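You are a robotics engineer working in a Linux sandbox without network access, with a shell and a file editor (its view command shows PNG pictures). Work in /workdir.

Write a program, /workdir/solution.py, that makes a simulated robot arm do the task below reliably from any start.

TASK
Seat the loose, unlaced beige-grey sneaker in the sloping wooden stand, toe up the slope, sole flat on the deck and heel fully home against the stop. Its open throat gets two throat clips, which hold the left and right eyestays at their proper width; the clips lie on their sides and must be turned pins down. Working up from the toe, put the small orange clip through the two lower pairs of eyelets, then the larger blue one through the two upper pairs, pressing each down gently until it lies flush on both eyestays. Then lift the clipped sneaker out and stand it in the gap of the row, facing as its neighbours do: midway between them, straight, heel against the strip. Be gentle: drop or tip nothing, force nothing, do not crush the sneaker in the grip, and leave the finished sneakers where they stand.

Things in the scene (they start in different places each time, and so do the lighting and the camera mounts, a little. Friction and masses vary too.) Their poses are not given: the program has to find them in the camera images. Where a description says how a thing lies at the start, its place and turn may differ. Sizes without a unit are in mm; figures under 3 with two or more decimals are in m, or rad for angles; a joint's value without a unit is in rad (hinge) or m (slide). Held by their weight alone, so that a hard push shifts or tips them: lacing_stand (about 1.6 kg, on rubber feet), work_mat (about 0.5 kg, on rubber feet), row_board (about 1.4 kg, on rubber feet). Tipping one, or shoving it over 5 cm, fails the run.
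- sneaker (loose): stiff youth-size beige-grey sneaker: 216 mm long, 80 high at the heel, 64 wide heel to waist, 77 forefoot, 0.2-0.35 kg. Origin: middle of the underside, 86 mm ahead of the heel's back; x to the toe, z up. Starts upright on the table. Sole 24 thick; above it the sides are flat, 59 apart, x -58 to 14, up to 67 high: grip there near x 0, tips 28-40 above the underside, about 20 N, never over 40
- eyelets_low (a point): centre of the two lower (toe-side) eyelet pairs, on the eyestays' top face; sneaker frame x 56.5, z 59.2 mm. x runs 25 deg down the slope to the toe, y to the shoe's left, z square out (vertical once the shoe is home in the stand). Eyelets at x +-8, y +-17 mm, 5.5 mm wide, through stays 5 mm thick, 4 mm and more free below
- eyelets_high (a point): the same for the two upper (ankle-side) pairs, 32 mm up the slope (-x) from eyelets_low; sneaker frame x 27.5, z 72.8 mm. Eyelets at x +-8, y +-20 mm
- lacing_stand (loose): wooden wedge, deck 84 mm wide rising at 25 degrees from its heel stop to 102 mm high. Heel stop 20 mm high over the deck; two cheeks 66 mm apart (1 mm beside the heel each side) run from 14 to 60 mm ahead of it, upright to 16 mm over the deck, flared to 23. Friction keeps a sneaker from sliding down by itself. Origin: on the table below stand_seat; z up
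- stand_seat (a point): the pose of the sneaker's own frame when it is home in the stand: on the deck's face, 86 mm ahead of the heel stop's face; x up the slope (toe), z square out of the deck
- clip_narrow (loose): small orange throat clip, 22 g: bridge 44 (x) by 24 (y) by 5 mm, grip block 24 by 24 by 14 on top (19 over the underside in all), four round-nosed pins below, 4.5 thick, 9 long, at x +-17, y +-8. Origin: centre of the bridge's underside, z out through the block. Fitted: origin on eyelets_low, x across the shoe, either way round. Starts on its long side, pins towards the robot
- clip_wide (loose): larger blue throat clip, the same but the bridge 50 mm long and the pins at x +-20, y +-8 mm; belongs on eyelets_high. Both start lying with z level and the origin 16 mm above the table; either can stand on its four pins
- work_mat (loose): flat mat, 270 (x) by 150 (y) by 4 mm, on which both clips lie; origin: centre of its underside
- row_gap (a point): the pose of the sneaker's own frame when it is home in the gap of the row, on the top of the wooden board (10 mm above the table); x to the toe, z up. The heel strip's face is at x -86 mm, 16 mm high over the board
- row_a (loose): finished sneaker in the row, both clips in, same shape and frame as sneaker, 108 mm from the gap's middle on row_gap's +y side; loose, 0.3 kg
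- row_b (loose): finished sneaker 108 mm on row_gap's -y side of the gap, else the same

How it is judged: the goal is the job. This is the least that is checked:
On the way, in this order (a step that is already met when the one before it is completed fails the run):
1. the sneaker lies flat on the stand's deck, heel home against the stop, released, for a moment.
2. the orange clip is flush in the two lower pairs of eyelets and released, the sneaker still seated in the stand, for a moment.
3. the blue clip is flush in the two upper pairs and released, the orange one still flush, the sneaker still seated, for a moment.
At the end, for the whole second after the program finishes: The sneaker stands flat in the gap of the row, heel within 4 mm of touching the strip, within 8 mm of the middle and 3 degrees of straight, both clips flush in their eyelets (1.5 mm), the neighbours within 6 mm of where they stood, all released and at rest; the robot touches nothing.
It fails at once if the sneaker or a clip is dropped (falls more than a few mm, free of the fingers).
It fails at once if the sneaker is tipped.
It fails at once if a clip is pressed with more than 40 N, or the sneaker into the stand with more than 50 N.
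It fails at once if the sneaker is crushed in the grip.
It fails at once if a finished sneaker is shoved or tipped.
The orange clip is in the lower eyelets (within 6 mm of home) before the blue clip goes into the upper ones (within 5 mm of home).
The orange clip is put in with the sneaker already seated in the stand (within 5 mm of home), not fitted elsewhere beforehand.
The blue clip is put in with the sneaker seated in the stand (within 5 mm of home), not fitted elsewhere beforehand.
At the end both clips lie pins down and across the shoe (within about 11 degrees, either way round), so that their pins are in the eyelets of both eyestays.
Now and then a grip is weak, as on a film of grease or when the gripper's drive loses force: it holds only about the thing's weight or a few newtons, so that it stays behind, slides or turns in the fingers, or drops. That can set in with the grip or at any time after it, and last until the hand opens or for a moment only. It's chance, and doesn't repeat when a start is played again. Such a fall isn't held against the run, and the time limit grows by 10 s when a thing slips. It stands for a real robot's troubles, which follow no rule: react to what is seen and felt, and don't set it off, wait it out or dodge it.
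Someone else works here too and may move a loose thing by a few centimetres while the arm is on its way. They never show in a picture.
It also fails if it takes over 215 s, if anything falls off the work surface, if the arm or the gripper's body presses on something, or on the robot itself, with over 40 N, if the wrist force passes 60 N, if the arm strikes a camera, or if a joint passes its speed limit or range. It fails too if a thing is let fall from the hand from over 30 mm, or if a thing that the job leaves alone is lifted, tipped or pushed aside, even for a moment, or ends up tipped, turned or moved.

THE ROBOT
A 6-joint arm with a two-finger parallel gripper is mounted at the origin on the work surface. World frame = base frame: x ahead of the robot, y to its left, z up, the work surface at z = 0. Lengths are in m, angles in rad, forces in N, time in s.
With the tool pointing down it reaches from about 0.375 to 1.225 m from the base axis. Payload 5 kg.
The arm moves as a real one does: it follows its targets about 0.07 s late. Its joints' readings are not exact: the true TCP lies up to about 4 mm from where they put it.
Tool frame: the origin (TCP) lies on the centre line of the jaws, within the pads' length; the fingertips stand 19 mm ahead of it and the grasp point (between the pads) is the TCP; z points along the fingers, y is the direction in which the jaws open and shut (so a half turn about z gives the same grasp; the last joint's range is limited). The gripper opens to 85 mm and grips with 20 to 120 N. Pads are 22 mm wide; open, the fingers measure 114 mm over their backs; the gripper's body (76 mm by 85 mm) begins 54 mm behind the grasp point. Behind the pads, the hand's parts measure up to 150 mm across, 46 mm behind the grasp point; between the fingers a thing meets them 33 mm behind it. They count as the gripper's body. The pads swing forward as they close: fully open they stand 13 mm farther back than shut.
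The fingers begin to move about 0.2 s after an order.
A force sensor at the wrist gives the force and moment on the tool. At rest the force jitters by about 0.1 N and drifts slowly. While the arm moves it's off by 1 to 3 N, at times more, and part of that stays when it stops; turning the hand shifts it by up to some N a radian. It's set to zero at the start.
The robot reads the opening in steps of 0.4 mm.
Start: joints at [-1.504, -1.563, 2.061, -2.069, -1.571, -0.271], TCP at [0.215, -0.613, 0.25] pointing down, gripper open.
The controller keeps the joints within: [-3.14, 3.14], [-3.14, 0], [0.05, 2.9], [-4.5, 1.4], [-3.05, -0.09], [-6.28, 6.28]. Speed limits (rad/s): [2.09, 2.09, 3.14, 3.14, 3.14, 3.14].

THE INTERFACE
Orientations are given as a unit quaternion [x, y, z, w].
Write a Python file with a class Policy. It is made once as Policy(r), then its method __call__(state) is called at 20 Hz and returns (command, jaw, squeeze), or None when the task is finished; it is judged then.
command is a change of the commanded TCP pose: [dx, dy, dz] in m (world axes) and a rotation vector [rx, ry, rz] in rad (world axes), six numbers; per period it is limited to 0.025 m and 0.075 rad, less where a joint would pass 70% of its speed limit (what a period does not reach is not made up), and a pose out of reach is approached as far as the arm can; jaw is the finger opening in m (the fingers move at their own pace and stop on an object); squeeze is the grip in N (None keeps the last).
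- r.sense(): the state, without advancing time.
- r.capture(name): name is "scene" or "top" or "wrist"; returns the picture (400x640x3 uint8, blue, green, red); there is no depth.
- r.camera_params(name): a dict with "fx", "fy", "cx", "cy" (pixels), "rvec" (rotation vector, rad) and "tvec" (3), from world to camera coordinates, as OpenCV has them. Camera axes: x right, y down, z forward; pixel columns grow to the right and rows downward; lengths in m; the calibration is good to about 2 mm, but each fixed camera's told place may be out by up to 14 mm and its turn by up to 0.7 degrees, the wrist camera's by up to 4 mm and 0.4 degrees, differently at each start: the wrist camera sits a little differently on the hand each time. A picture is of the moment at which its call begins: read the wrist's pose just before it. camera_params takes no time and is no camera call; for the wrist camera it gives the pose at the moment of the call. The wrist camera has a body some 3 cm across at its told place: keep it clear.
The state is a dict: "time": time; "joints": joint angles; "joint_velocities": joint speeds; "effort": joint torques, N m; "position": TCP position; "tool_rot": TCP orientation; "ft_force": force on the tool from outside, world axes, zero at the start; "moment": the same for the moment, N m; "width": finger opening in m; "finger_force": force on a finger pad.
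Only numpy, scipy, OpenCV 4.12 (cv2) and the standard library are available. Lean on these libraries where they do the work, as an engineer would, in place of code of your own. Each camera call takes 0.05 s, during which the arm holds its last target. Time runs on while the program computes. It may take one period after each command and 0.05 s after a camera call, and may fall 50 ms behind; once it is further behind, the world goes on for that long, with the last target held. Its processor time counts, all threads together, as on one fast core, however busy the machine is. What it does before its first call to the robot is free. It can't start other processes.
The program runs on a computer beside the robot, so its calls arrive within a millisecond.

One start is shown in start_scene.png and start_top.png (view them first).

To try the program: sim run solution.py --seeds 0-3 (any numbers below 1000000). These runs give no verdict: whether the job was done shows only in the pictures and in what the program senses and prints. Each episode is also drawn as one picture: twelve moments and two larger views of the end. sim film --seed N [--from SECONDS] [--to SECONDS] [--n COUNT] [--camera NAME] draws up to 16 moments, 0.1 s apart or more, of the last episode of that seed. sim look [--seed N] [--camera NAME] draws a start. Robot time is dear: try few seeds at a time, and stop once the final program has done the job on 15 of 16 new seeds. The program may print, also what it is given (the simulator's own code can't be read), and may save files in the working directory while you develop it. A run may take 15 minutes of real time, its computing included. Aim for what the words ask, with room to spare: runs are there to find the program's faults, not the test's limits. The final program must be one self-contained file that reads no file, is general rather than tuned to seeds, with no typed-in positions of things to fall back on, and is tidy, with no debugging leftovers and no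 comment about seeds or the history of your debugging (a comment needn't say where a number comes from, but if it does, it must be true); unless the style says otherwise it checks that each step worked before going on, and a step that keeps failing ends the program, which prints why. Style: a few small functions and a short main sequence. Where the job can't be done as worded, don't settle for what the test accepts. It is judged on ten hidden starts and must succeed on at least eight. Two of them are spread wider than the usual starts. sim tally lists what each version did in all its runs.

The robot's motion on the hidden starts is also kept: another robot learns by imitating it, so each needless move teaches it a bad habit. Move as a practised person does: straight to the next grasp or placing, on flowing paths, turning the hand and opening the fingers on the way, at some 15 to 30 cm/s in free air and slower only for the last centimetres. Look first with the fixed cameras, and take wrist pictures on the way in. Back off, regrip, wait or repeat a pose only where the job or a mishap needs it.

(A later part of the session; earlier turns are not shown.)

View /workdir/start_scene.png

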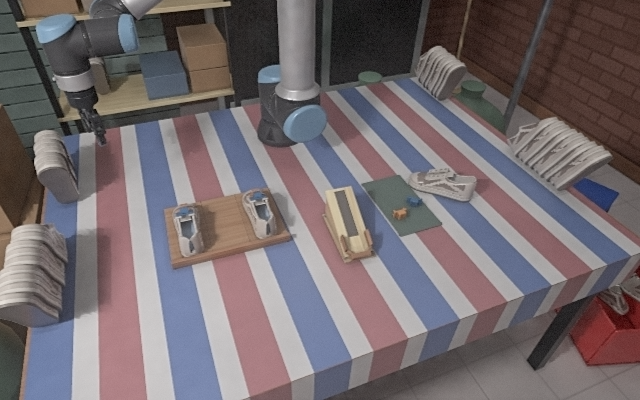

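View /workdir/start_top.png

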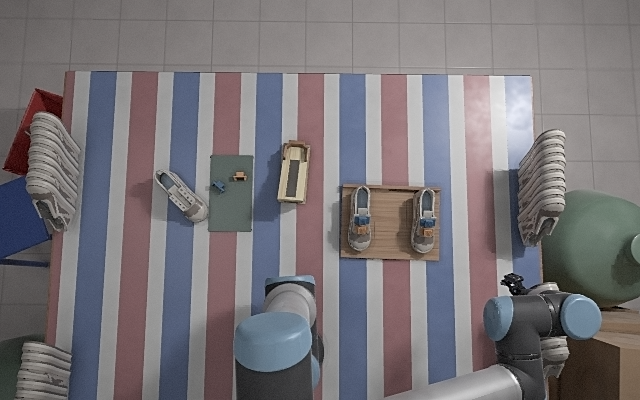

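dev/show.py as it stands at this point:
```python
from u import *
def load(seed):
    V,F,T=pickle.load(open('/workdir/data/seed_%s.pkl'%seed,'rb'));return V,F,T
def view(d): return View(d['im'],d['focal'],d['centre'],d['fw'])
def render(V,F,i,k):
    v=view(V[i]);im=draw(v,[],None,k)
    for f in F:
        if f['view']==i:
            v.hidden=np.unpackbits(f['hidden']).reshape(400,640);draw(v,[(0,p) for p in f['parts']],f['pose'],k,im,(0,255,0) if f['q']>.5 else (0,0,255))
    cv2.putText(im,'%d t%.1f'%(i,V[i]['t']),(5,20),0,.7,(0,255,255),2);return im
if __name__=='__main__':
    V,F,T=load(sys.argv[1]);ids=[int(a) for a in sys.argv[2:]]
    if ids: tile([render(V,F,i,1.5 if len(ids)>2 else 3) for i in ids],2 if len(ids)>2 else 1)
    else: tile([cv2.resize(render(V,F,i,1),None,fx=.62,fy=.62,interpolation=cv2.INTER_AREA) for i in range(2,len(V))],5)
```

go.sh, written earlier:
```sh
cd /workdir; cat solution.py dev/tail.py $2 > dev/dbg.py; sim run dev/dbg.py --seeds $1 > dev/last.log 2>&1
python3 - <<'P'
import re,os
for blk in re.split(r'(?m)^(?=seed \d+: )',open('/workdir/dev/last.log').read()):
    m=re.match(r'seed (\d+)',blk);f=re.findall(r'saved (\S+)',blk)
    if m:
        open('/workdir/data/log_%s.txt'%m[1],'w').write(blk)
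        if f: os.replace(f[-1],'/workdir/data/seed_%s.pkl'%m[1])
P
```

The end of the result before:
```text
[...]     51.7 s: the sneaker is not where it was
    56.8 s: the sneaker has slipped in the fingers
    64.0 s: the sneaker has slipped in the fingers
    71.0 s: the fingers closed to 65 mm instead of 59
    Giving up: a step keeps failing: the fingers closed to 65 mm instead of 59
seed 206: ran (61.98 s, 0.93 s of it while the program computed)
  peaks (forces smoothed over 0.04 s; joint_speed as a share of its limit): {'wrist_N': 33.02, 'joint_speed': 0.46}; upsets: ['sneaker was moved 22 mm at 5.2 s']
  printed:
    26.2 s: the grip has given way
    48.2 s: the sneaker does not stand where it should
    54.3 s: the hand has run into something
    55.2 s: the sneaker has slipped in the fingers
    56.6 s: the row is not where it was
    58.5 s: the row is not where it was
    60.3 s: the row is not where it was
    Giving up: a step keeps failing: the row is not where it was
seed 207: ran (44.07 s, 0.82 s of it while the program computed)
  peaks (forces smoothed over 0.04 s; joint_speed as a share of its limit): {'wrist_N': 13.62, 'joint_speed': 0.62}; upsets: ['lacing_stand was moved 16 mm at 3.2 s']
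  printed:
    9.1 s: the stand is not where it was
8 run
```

```bash
cd /workdir && sim film --seed 205 --from 25.5 --to 40 --n 16 --camera wrist; sim film --seed 205 --from 25.5 --to 72 --n 16 --camera scene; sim film --seed 206 --from 36 --to 60 --n 16 --camera wrist; sim film --seed 202 --from 8 --to 22 --n 16 --camera wrist
```

```text
picture: /workdir/pics/part_2_205.png
picture: /workdir/pics/part_3_205.png
picture: /workdir/pics/part_4_206.png
picture: /workdir/pics/part_5_202.png
```

View /workdir/pics/part_2_205.png

View /workdir/pics/part_3_205.png

View /workdir/pics/part_4_206.png

View /workdir/pics/part_5_202.png

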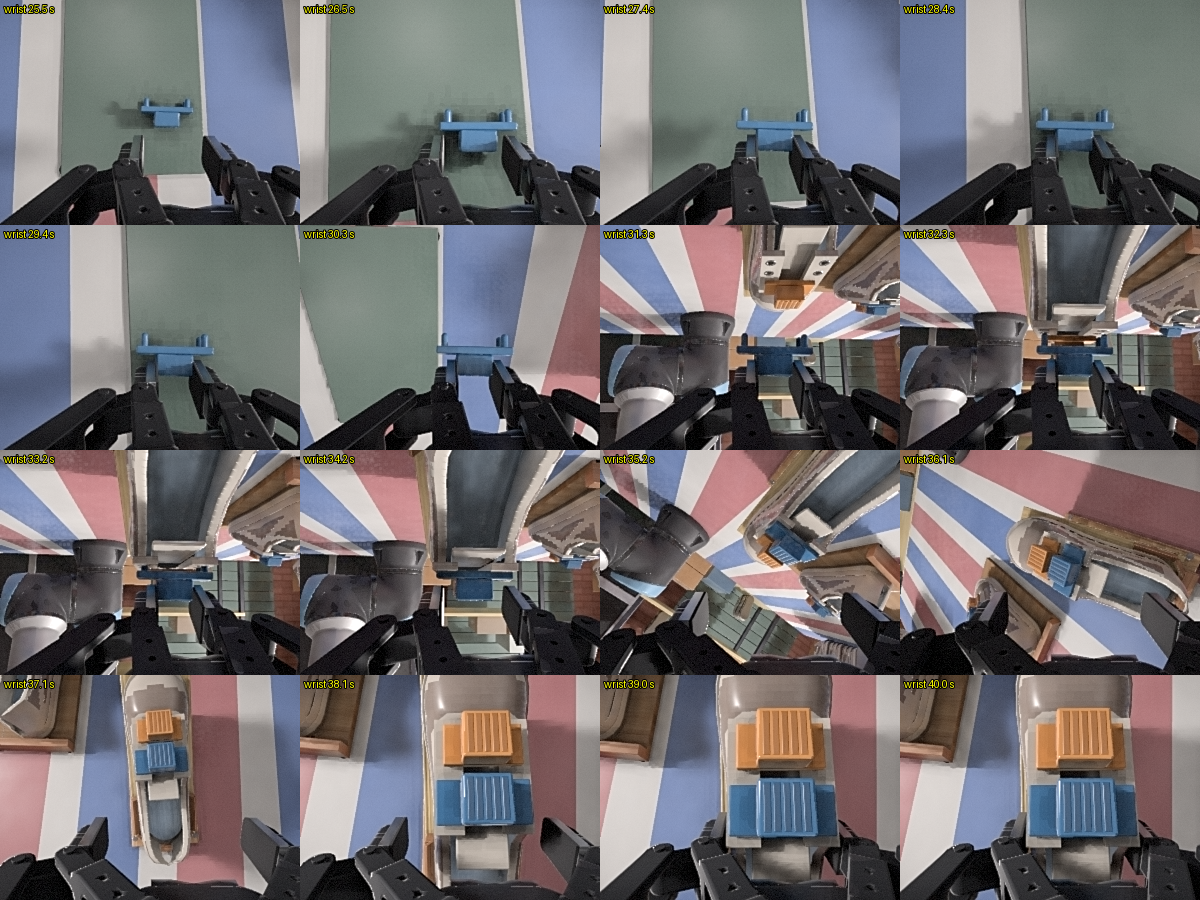

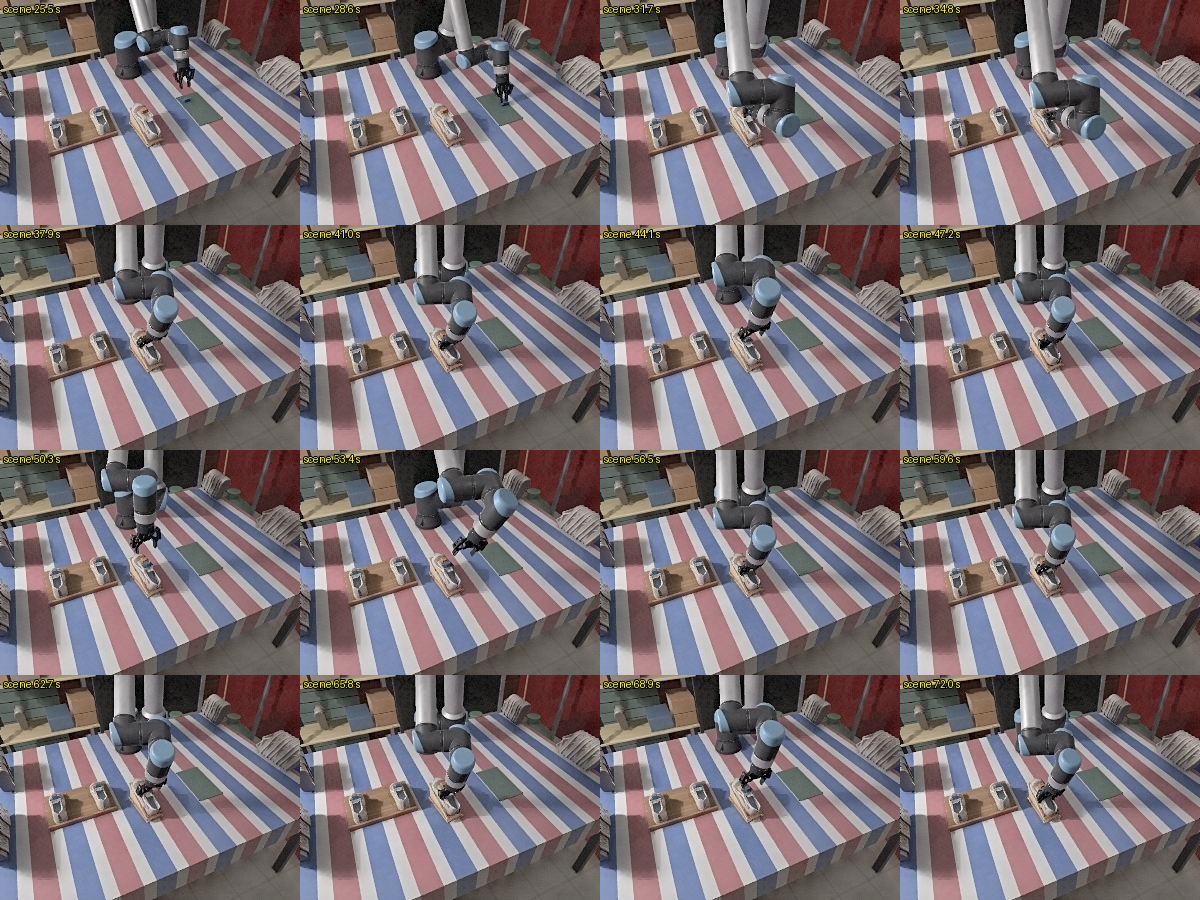

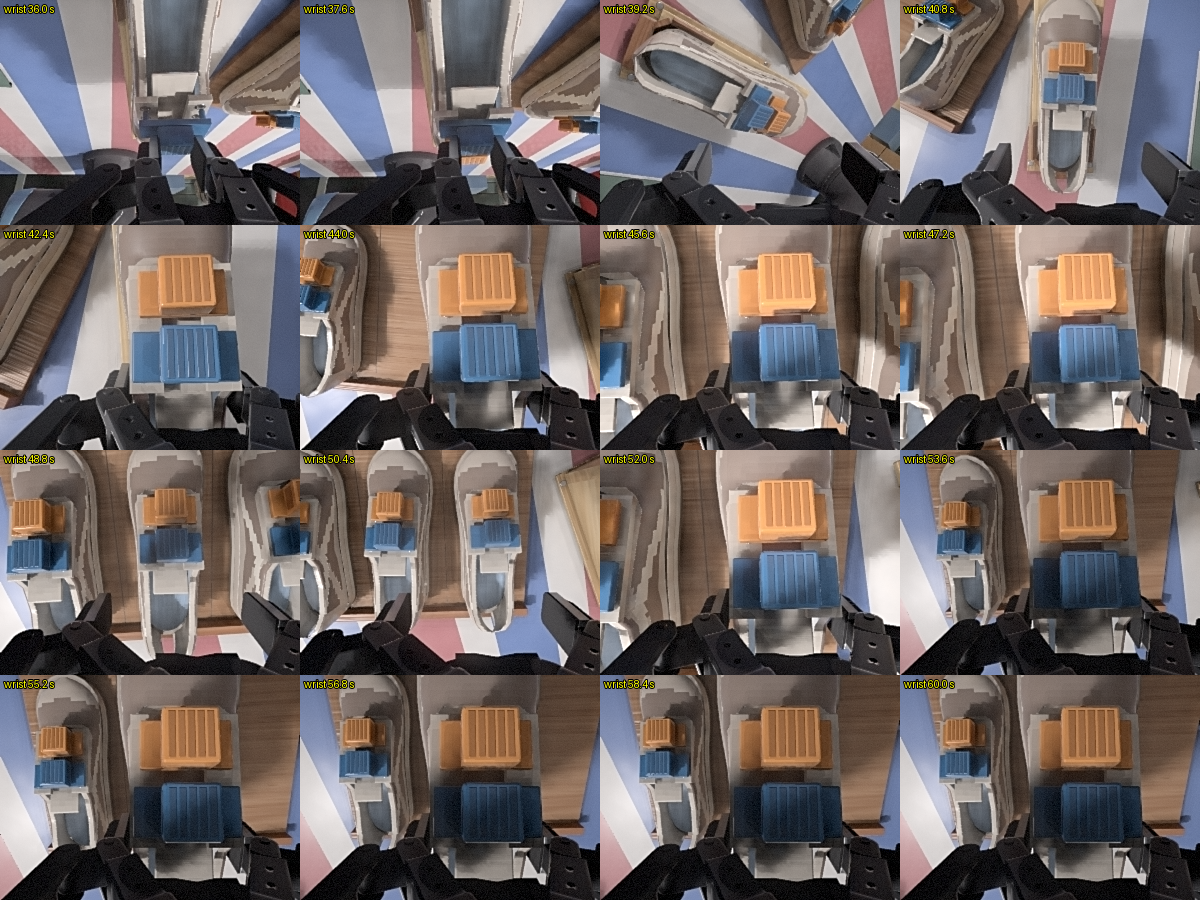

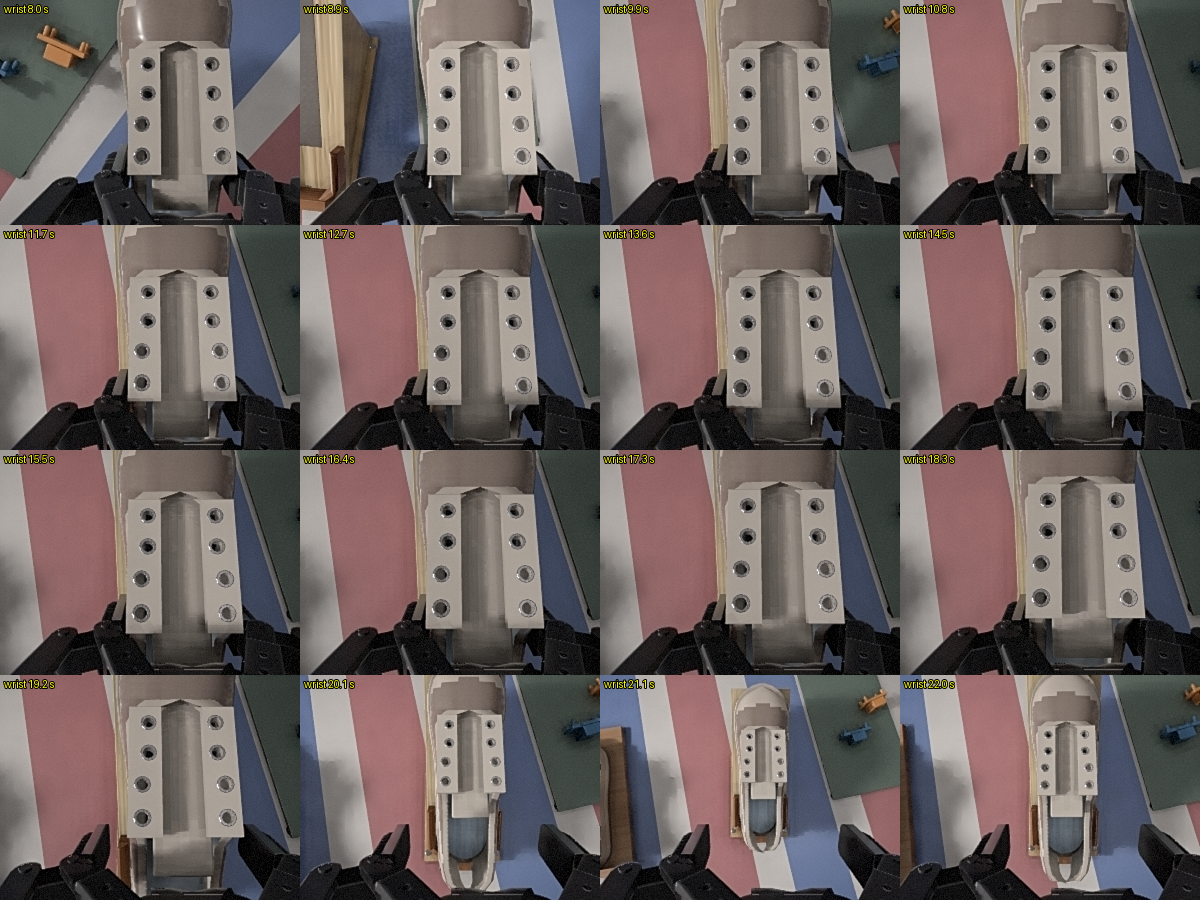

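```bash
cd /workdir && bash dev/go.sh 205,206,207; sed -n '1,/28.6/p' data/log_205.txt | cut -c1-140 | head -50; tail -22 data/log_206.txt | cut -c1-140; grep "stand" data/log_207.txt | cut -c1-140
```

```text
seed 205: ran (49.58 s, 1.23 s of it while the program computed)
  peaks (forces smoothed over 0.04 s; joint_speed as a share of its limit): {'wrist_N': 15.15, 'joint_speed': 0.59}; upsets: ['sneaker was m
  printed:
    5.81  track sneaker v2 s1.00 q0.67 [  7.2 -24.9   7. ] [-0. -0.  3.] z7.0 54ms
    6.06  track sneaker v3 s1.00 q0.89 [ 0.3 -0.3  0.1] [ 0.   0.1 -0. ] z7.1 16ms
    6.61  track sneaker v4 s1.00 q0.91 [ 0.2  0.2 -0.5] [ 0. -0. -0.] z6.7 15ms
    7.86  grip w58.4 f30.3 off [ 0.1 -0.2 -0.1] [ 0.  0. -0.] F [0.2 0.4 2.2] q [ 0.5 -1.3  2.2 -2.5 -1.6  1. ]
    8.36  held sneaker v5 s1.00 q0.92 [0.2 2.9 0.3] [-0.3  0.  -0.3] 39ms
    10.66  held sneaker v6 s1.00 q0.92 [-0.3  2.   0.4] [ 0.2  0.4 -0.3] 43ms
    10.66  track stand v6 s0.88 q0.51 [ 4.4  8.3 -0.4] [-0.3  0.  -0.6] z51.5 67ms
    10.96  held sneaker v7 s0.88 q0.91 [0.  1.2 0.2] [ 0.3  0.1 -0.3] 14ms
    10.96  track stand v7 s0.88 q0.82 [ 0.7 -1.2  1.3] [0.  0.  0.1] z53.0 19ms
    11.56  held sneaker v8 s0.88 q0.93 [-0.   0.7  0.2] [ 0.2  0.1 -0.1] 11ms
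    12.71  press (0, 0, -1) True moved [-0.2  0.2 -0.2] F [ 1.1 -1.6  8.6] lag [ 0.5 -0.4 -1.5]
    13.16  press (-1, 0, 0) True moved [-2.1  0.1 -0.4] F [7.4 0.3 0.1] lag [-0.5 -0.1 -0.3]
    14.01  track sneaker v9 s0.88 q0.90 [-0.1 -0.2 -0.6] [-0.1  0.2  0.1] z57.6 18ms
    15.26  see orange clip v10 s0.88 q0.72 [-5.3  2.3 -6.7] [-0.   3.2  0. ] z18.3 48ms
    15.91  see orange clip v11 s0.88 q0.80 [-1.9  2.3  1.8] [-0.   0.3 -0. ] z20.5 48ms
    17.06  grip w22.2 f39.0 off [-0.   0.  -0.2] [-0. -0. -0.] F [-0.1 -0.1  2.9] q [ 0.  -1.1  1.9 -1.6 -1.5  3.3]
    17.36  held orange clip v12 s0.88 q0.77 [-2.6  0.7  0.1] [-1.6 -0.2 -0.3] 24ms
    20.11  held orange clip v13 s0.88 q0.88 [-1.2  1.7  0.3] [ 0.2 -0.4 -0.2] 12ms
    20.11  track sneaker v13 s0.98 q0.92 [-9.5 -4.9 -2. ] [ 0.3 -0.1  0.1] z51.9 57ms
    20.51  held orange clip v14 s0.98 q0.85 [-0.6  1.3  0.3] [ 0.1 -0.5 -0.2] 7ms
    20.51  track sneaker v14 s0.98 q0.95 [ 0.2 -1.  -0. ] [-0.1  0.  -0.1] z51.9 15ms
    22.71  press (0, 0, -1) True moved [  0.   -0.3 -11.2] F [-0.3 -2.1  8. ] lag [-0.   0.1 -0.4]
    22.71  held orange clip v15 s0.98 q0.86 [-0.5 -0.2  0.1] [-0.2 -0.1 -0.1] 10ms
    24.96  see blue clip v16 s0.98 q0.65 [-6.6  0.6 -2.4] [ 0.  -2.4 -0. ] z16.6 53ms
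    25.66  see blue clip v17 s0.98 q0.65 [1.3 4.  0.5] [-0.  -0.4  0. ] z20.6 48ms
    26.81  grip w22.5 f39.3 off [ 0.1 -0.  -0.1] [ 0.  0. -0.] F [-2.6 -0.1  5.4] q [ 0.1 -1.4  2.7 -3.2 -1.6  0.1]
    27.0 s: the grip has given way
    28.71  see blue clip v18 s0.98 q0.00 None 4ms
    28.71  see blue clip v18 s0.98 q0.71 [ 5.4 -2.6 43.4] [-85.4 -84.5  56.6] z18.3 130ms
    28.93  see blue clip v19 s0.98 q0.73 [-0.3  2.   0.6] [-0.1 -0.5 -0. ] z20.3 43ms
    29.57  see blue clip v20 s0.98 q0.76 [-0.4  3.3  0.5] [ 0.  -0.5 -0. ] z23.6 55ms
    30.73  grip w22.2 f38.8 off [ 0.1 -0.  -0.1] [ 0.  0. -0.] F [-2.8 -0.   5.8] q [ 0.1 -1.4  2.7 -3.2 -1.6  0.2]
    30.98  held blue clip v21 s0.98 q0.79 [-2.6 -0.1 -0.8] [ 1.1 -0.2 -0.3] 26ms
    32.67  held blue clip v22 s0.98 q0.93 [-1.4  0.3 -0.6] [ 0.9 -0.4 -0.2] 27ms
    32.67  track sneaker v22 s0.97 q0.76 [-0.3  0.8 -0.9] [ 0.1 -0.2  0.1] z51.0 49ms
    33.02  held blue clip v23 s0.97 q0.86 [-0.8 -0.  -0.4] [ 0.6 -0.6 -0. ] 7ms
    33.02  track sneaker v23 s0.97 q0.90 [-0.7 -0.5 -1.8] [-0.   0.  -0.1] z49.1 16ms
    35.17  press (0, 0, -1) True moved [  0.    0.  -10.9] F [0.4 0.  7.6] lag [-0.   0.  -0.5]
    35.17  held blue clip v24 s0.97 q0.67 [-0.5  0.  -0.2] [-0.1 -0.1  0. ] 19ms
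    38.38  track sneaker v25 s1.00 q0.71 [10.2  4.6 -3.6] [-0.1 -0.3  0.1] z50.1 43ms
    38.92  track sneaker v26 s1.00 q0.62 [0.4 0.  1. ] [-0.1 -0.1 -0.1] z51.2 39ms
    40.17  grip w58.8 f28.9 off [-0.1 -0.1 -0.2] [ 0. -0.  0.] F [-0.2  0.1  3.5] q [-0.4 -1.3  2.  -1.9 -1.8 -3.6]
    40.58  held sneaker v27 s1.00 q0.84 [0.3 2.8 7.7] [-0.7  0.5  0.2] 30ms
    40.6 s: the sneaker has slipped in the fingers
    41.02  held sneaker v28 s1.00 q0.89 [-0.3 -0.   0.1] [-0.1  0.2 -0.1] 7ms
    42.33  press (0, 0, -1) True moved [-0.1  0.1 -1.2] F [-0.6 -1.1  4.1] lag [ 0.1  0.  -0.2]
    Giving up: the sneaker can't be found, or lies so that it can't be taken
    49.30  track row v41 s0.65 q0.39 None 58ms
    49.5 s: the row is not where it was
    50.50  held sneaker v42 s0.65 q0.63 [0.  0.  0.1] [0.  0.  0.1] 34ms
    50.50  track row v42 s0.63 q0.39 None 54ms
    50.70  held sneaker v43 s0.63 q0.62 [-0.1 -0.2  0.1] [-0.1  0.1  0. ] 38ms
    50.70  track row v43 s0.63 q0.37 None 62ms
    50.90  held sneaker v44 s0.63 q0.64 [-0.  0.  0.] [-0.1  0.  -0. ] 37ms
    50.90  track row v44 s0.65 q0.40 None 51ms
    51.10  held sneaker v45 s0.65 q0.70 [-0.  -0.1  0.1] [-0.1  0.   0. ] 37ms
    51.10  track row v45 s0.65 q0.37 None 56ms
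    51.2 s: the row is not where it was
    52.30  held sneaker v46 s0.65 q0.65 [0.  0.1 0. ] [0.1 0.  0. ] 31ms
    52.30  track row v46 s0.62 q0.42 None 58ms
    52.50  held sneaker v47 s0.62 q0.66 [ 0.2 -0.  -0.1] [ 0.1 -0.1  0.1] 32ms
    52.50  track row v47 s0.63 q0.35 None 53ms
    52.70  held sneaker v48 s0.63 q0.63 [0.  0.1 0. ] [ 0. -0. -0.] 34ms
    52.70  track row v48 s0.65 q0.37 None 59ms
    52.90  held sneaker v49 s0.65 q0.69 [ 0.  -0.  -0.1] [-0. -0. -0.] 31ms
    52.90  track row v49 s0.65 q0.37 None 57ms
    53.0 s: the row is not where it was
    Giving up: a step keeps failing: the row is not where it was
    saved /workdir/data/run_549292133815.pkl
  peaks (forces smoothed over 0.04 s; joint_speed as a share of its limit): {'wrist_N': 13.06, 'joint_speed': 0.62}; upsets: ['lacing_stand 
    8.88  track stand v5 s0.50 q0.00 None 70ms
    9.08  track stand v6 s0.51 q0.00 None 70ms
    9.1 s: the stand is not where it was
    10.47  track stand v8 s0.92 q0.94 [ 0.5 -0.1 -0.2] [ 0.7 -0.   1.4] z50.0 10ms
    10.53  track stand v9 s0.92 q0.95 [0.  0.  0.1] [0.  0.1 0. ] z50.1 11ms
```

```bash
cd /workdir/dev; grep -n "sneaker\|row" ../data/log_206.txt | sed -n '14,34p' | cut -c1-140; python3 - <<'E'
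from show import *
V,F,T=load('205');h=V[1]['hand']
for g in sorted([f for f in F if f['view']==1],key=lambda f:-f['q'])[:10]: print((inv(h)@g['pose'])[:3,3]/MM,'%.2f'%g['q'])
f=max([f for f in F if f['view']==1],key=lambda f:f['q']);v=view(V[1]);v.hidden[335:]=1;v.image=np.clip(255*(v.image/255)**.6,0,255)
ims=[draw(v,[(0,f['parts'][0])],f['pose'],3)[660:1060,460:1740][:,:]]
ims=[ims[0][:,:640],ims[0][:,640:]]
ims.append(render(V,F,len(V)-4,1))
import re
V,F,T=load('206');log=open('/workdir/data/log_206.txt').read();i=int(re.search(r'track sneaker v(\d+).*\n.*does not stand',log)[1])
ims+=[render(V,F,k,1) for k in (i-2,i,i+1)]
V,F,T=load('207');ims+=[render(V,F,k,1) for k in (0,5,6)]
tile(ims,3)
E
```

View /workdir/pics/z.png

```text
37:    33.58  track sneaker v22 s0.99 q0.77 [-0.1 -0.5 -0.4] [-0.3  0.2 -0.5] z49.5 39ms
38:    34.13  track sneaker v23 s0.99 q0.80 [ 0.4  0.3 -0.8] [0.  0.  0.2] z48.9 39ms
40:    35.78  held sneaker v24 s0.99 q0.90 [-0.5 -0.2  1.1] [-0.   0.4  1.1] 13ms
41:    37.13  held sneaker v25 s0.99 q0.81 [ 0.4 -0.2  1.7] [-0.3  0.3  0.6] 14ms
42:    37.13  track row v25 s0.70 q0.71 [-10.9  -6.9  -0.8] [-0.1 -0.   0.2] z9.2 57ms
43:    37.53  held sneaker v26 s0.70 q0.82 [0.2 0.  0.4] [-0.3  0.1  0.1] 11ms
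44:    37.53  track row v26 s1.00 q0.79 [-0.5 -2.   1.3] [-0.3 -0.   0.2] z10.4 55ms
45:    37.98  held sneaker v27 s1.00 q0.79 [0.2 0.2 0.2] [ 0.  -0.   0.1] 11ms
48:    41.03  track sneaker v28 s0.88 q0.71 [1.  0.2 0.2] [ 0.2 -0.9 -1. ] z11.7 55ms
49:    41.0 s: the sneaker does not stand where it should
50:    43.20  track sneaker v30 s0.99 q0.80 [-0.7  1.5  0.5] [ 2.2  0.8 -0.3] z7.5 44ms
51:    43.75  track sneaker v31 s0.99 q0.82 [0.3 2.7 0.9] [-0.1 -0.1 -0.3] z8.4 15ms
53:    45.40  held sneaker v32 s0.99 q0.79 [ 0.5 -0.1  2. ] [-0.2 -0.4  0.8] 15ms
54:    46.35  held sneaker v33 s0.99 q0.79 [ 0.4 -0.5  0.9] [-0.4 -0.3  0.6] 11ms
55:    46.35  track row v33 s0.57 q0.55 [ 0.5  1.1 -0.6] [0.4 0.  0.1] z9.9 49ms
56:    46.75  held sneaker v34 s0.57 q0.75 [ 0.2 -0.2  0.5] [-0.  -0.1  0.3] 11ms
57:    46.75  track row v34 s0.66 q0.37 None 51ms
58:    46.95  held sneaker v35 s0.66 q0.76 [ 0.3 -0.3 -0.1] [-0.2 -0.3  0.2] 11ms
59:    46.95  track row v35 s0.64 q0.38 None 59ms
61:    48.10  held sneaker v36 s0.64 q0.70 [ 3.2 -0.7  0.3] [-0.4 -3.4 -0.4] 32ms
62:    48.1 s: the sneaker has slipped in the fingers
[0.74 1.57 5.27] 0.52
[ 3.98 -1.6  -1.03] 0.52
[0.74 1.56 5.26] 0.52
[ 4.   -1.61 -1.11] 0.50
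[0.48 1.31 4.72] 0.49
[ 3.8  -1.61 -0.92] 0.43
[-2.51 -0.53  1.57] 0.41
[-2.68 -0.61  0.84] 0.40
[1.06 1.59 2.99] 0.40
[1.53 1.78 3.3 ] 0.39
```

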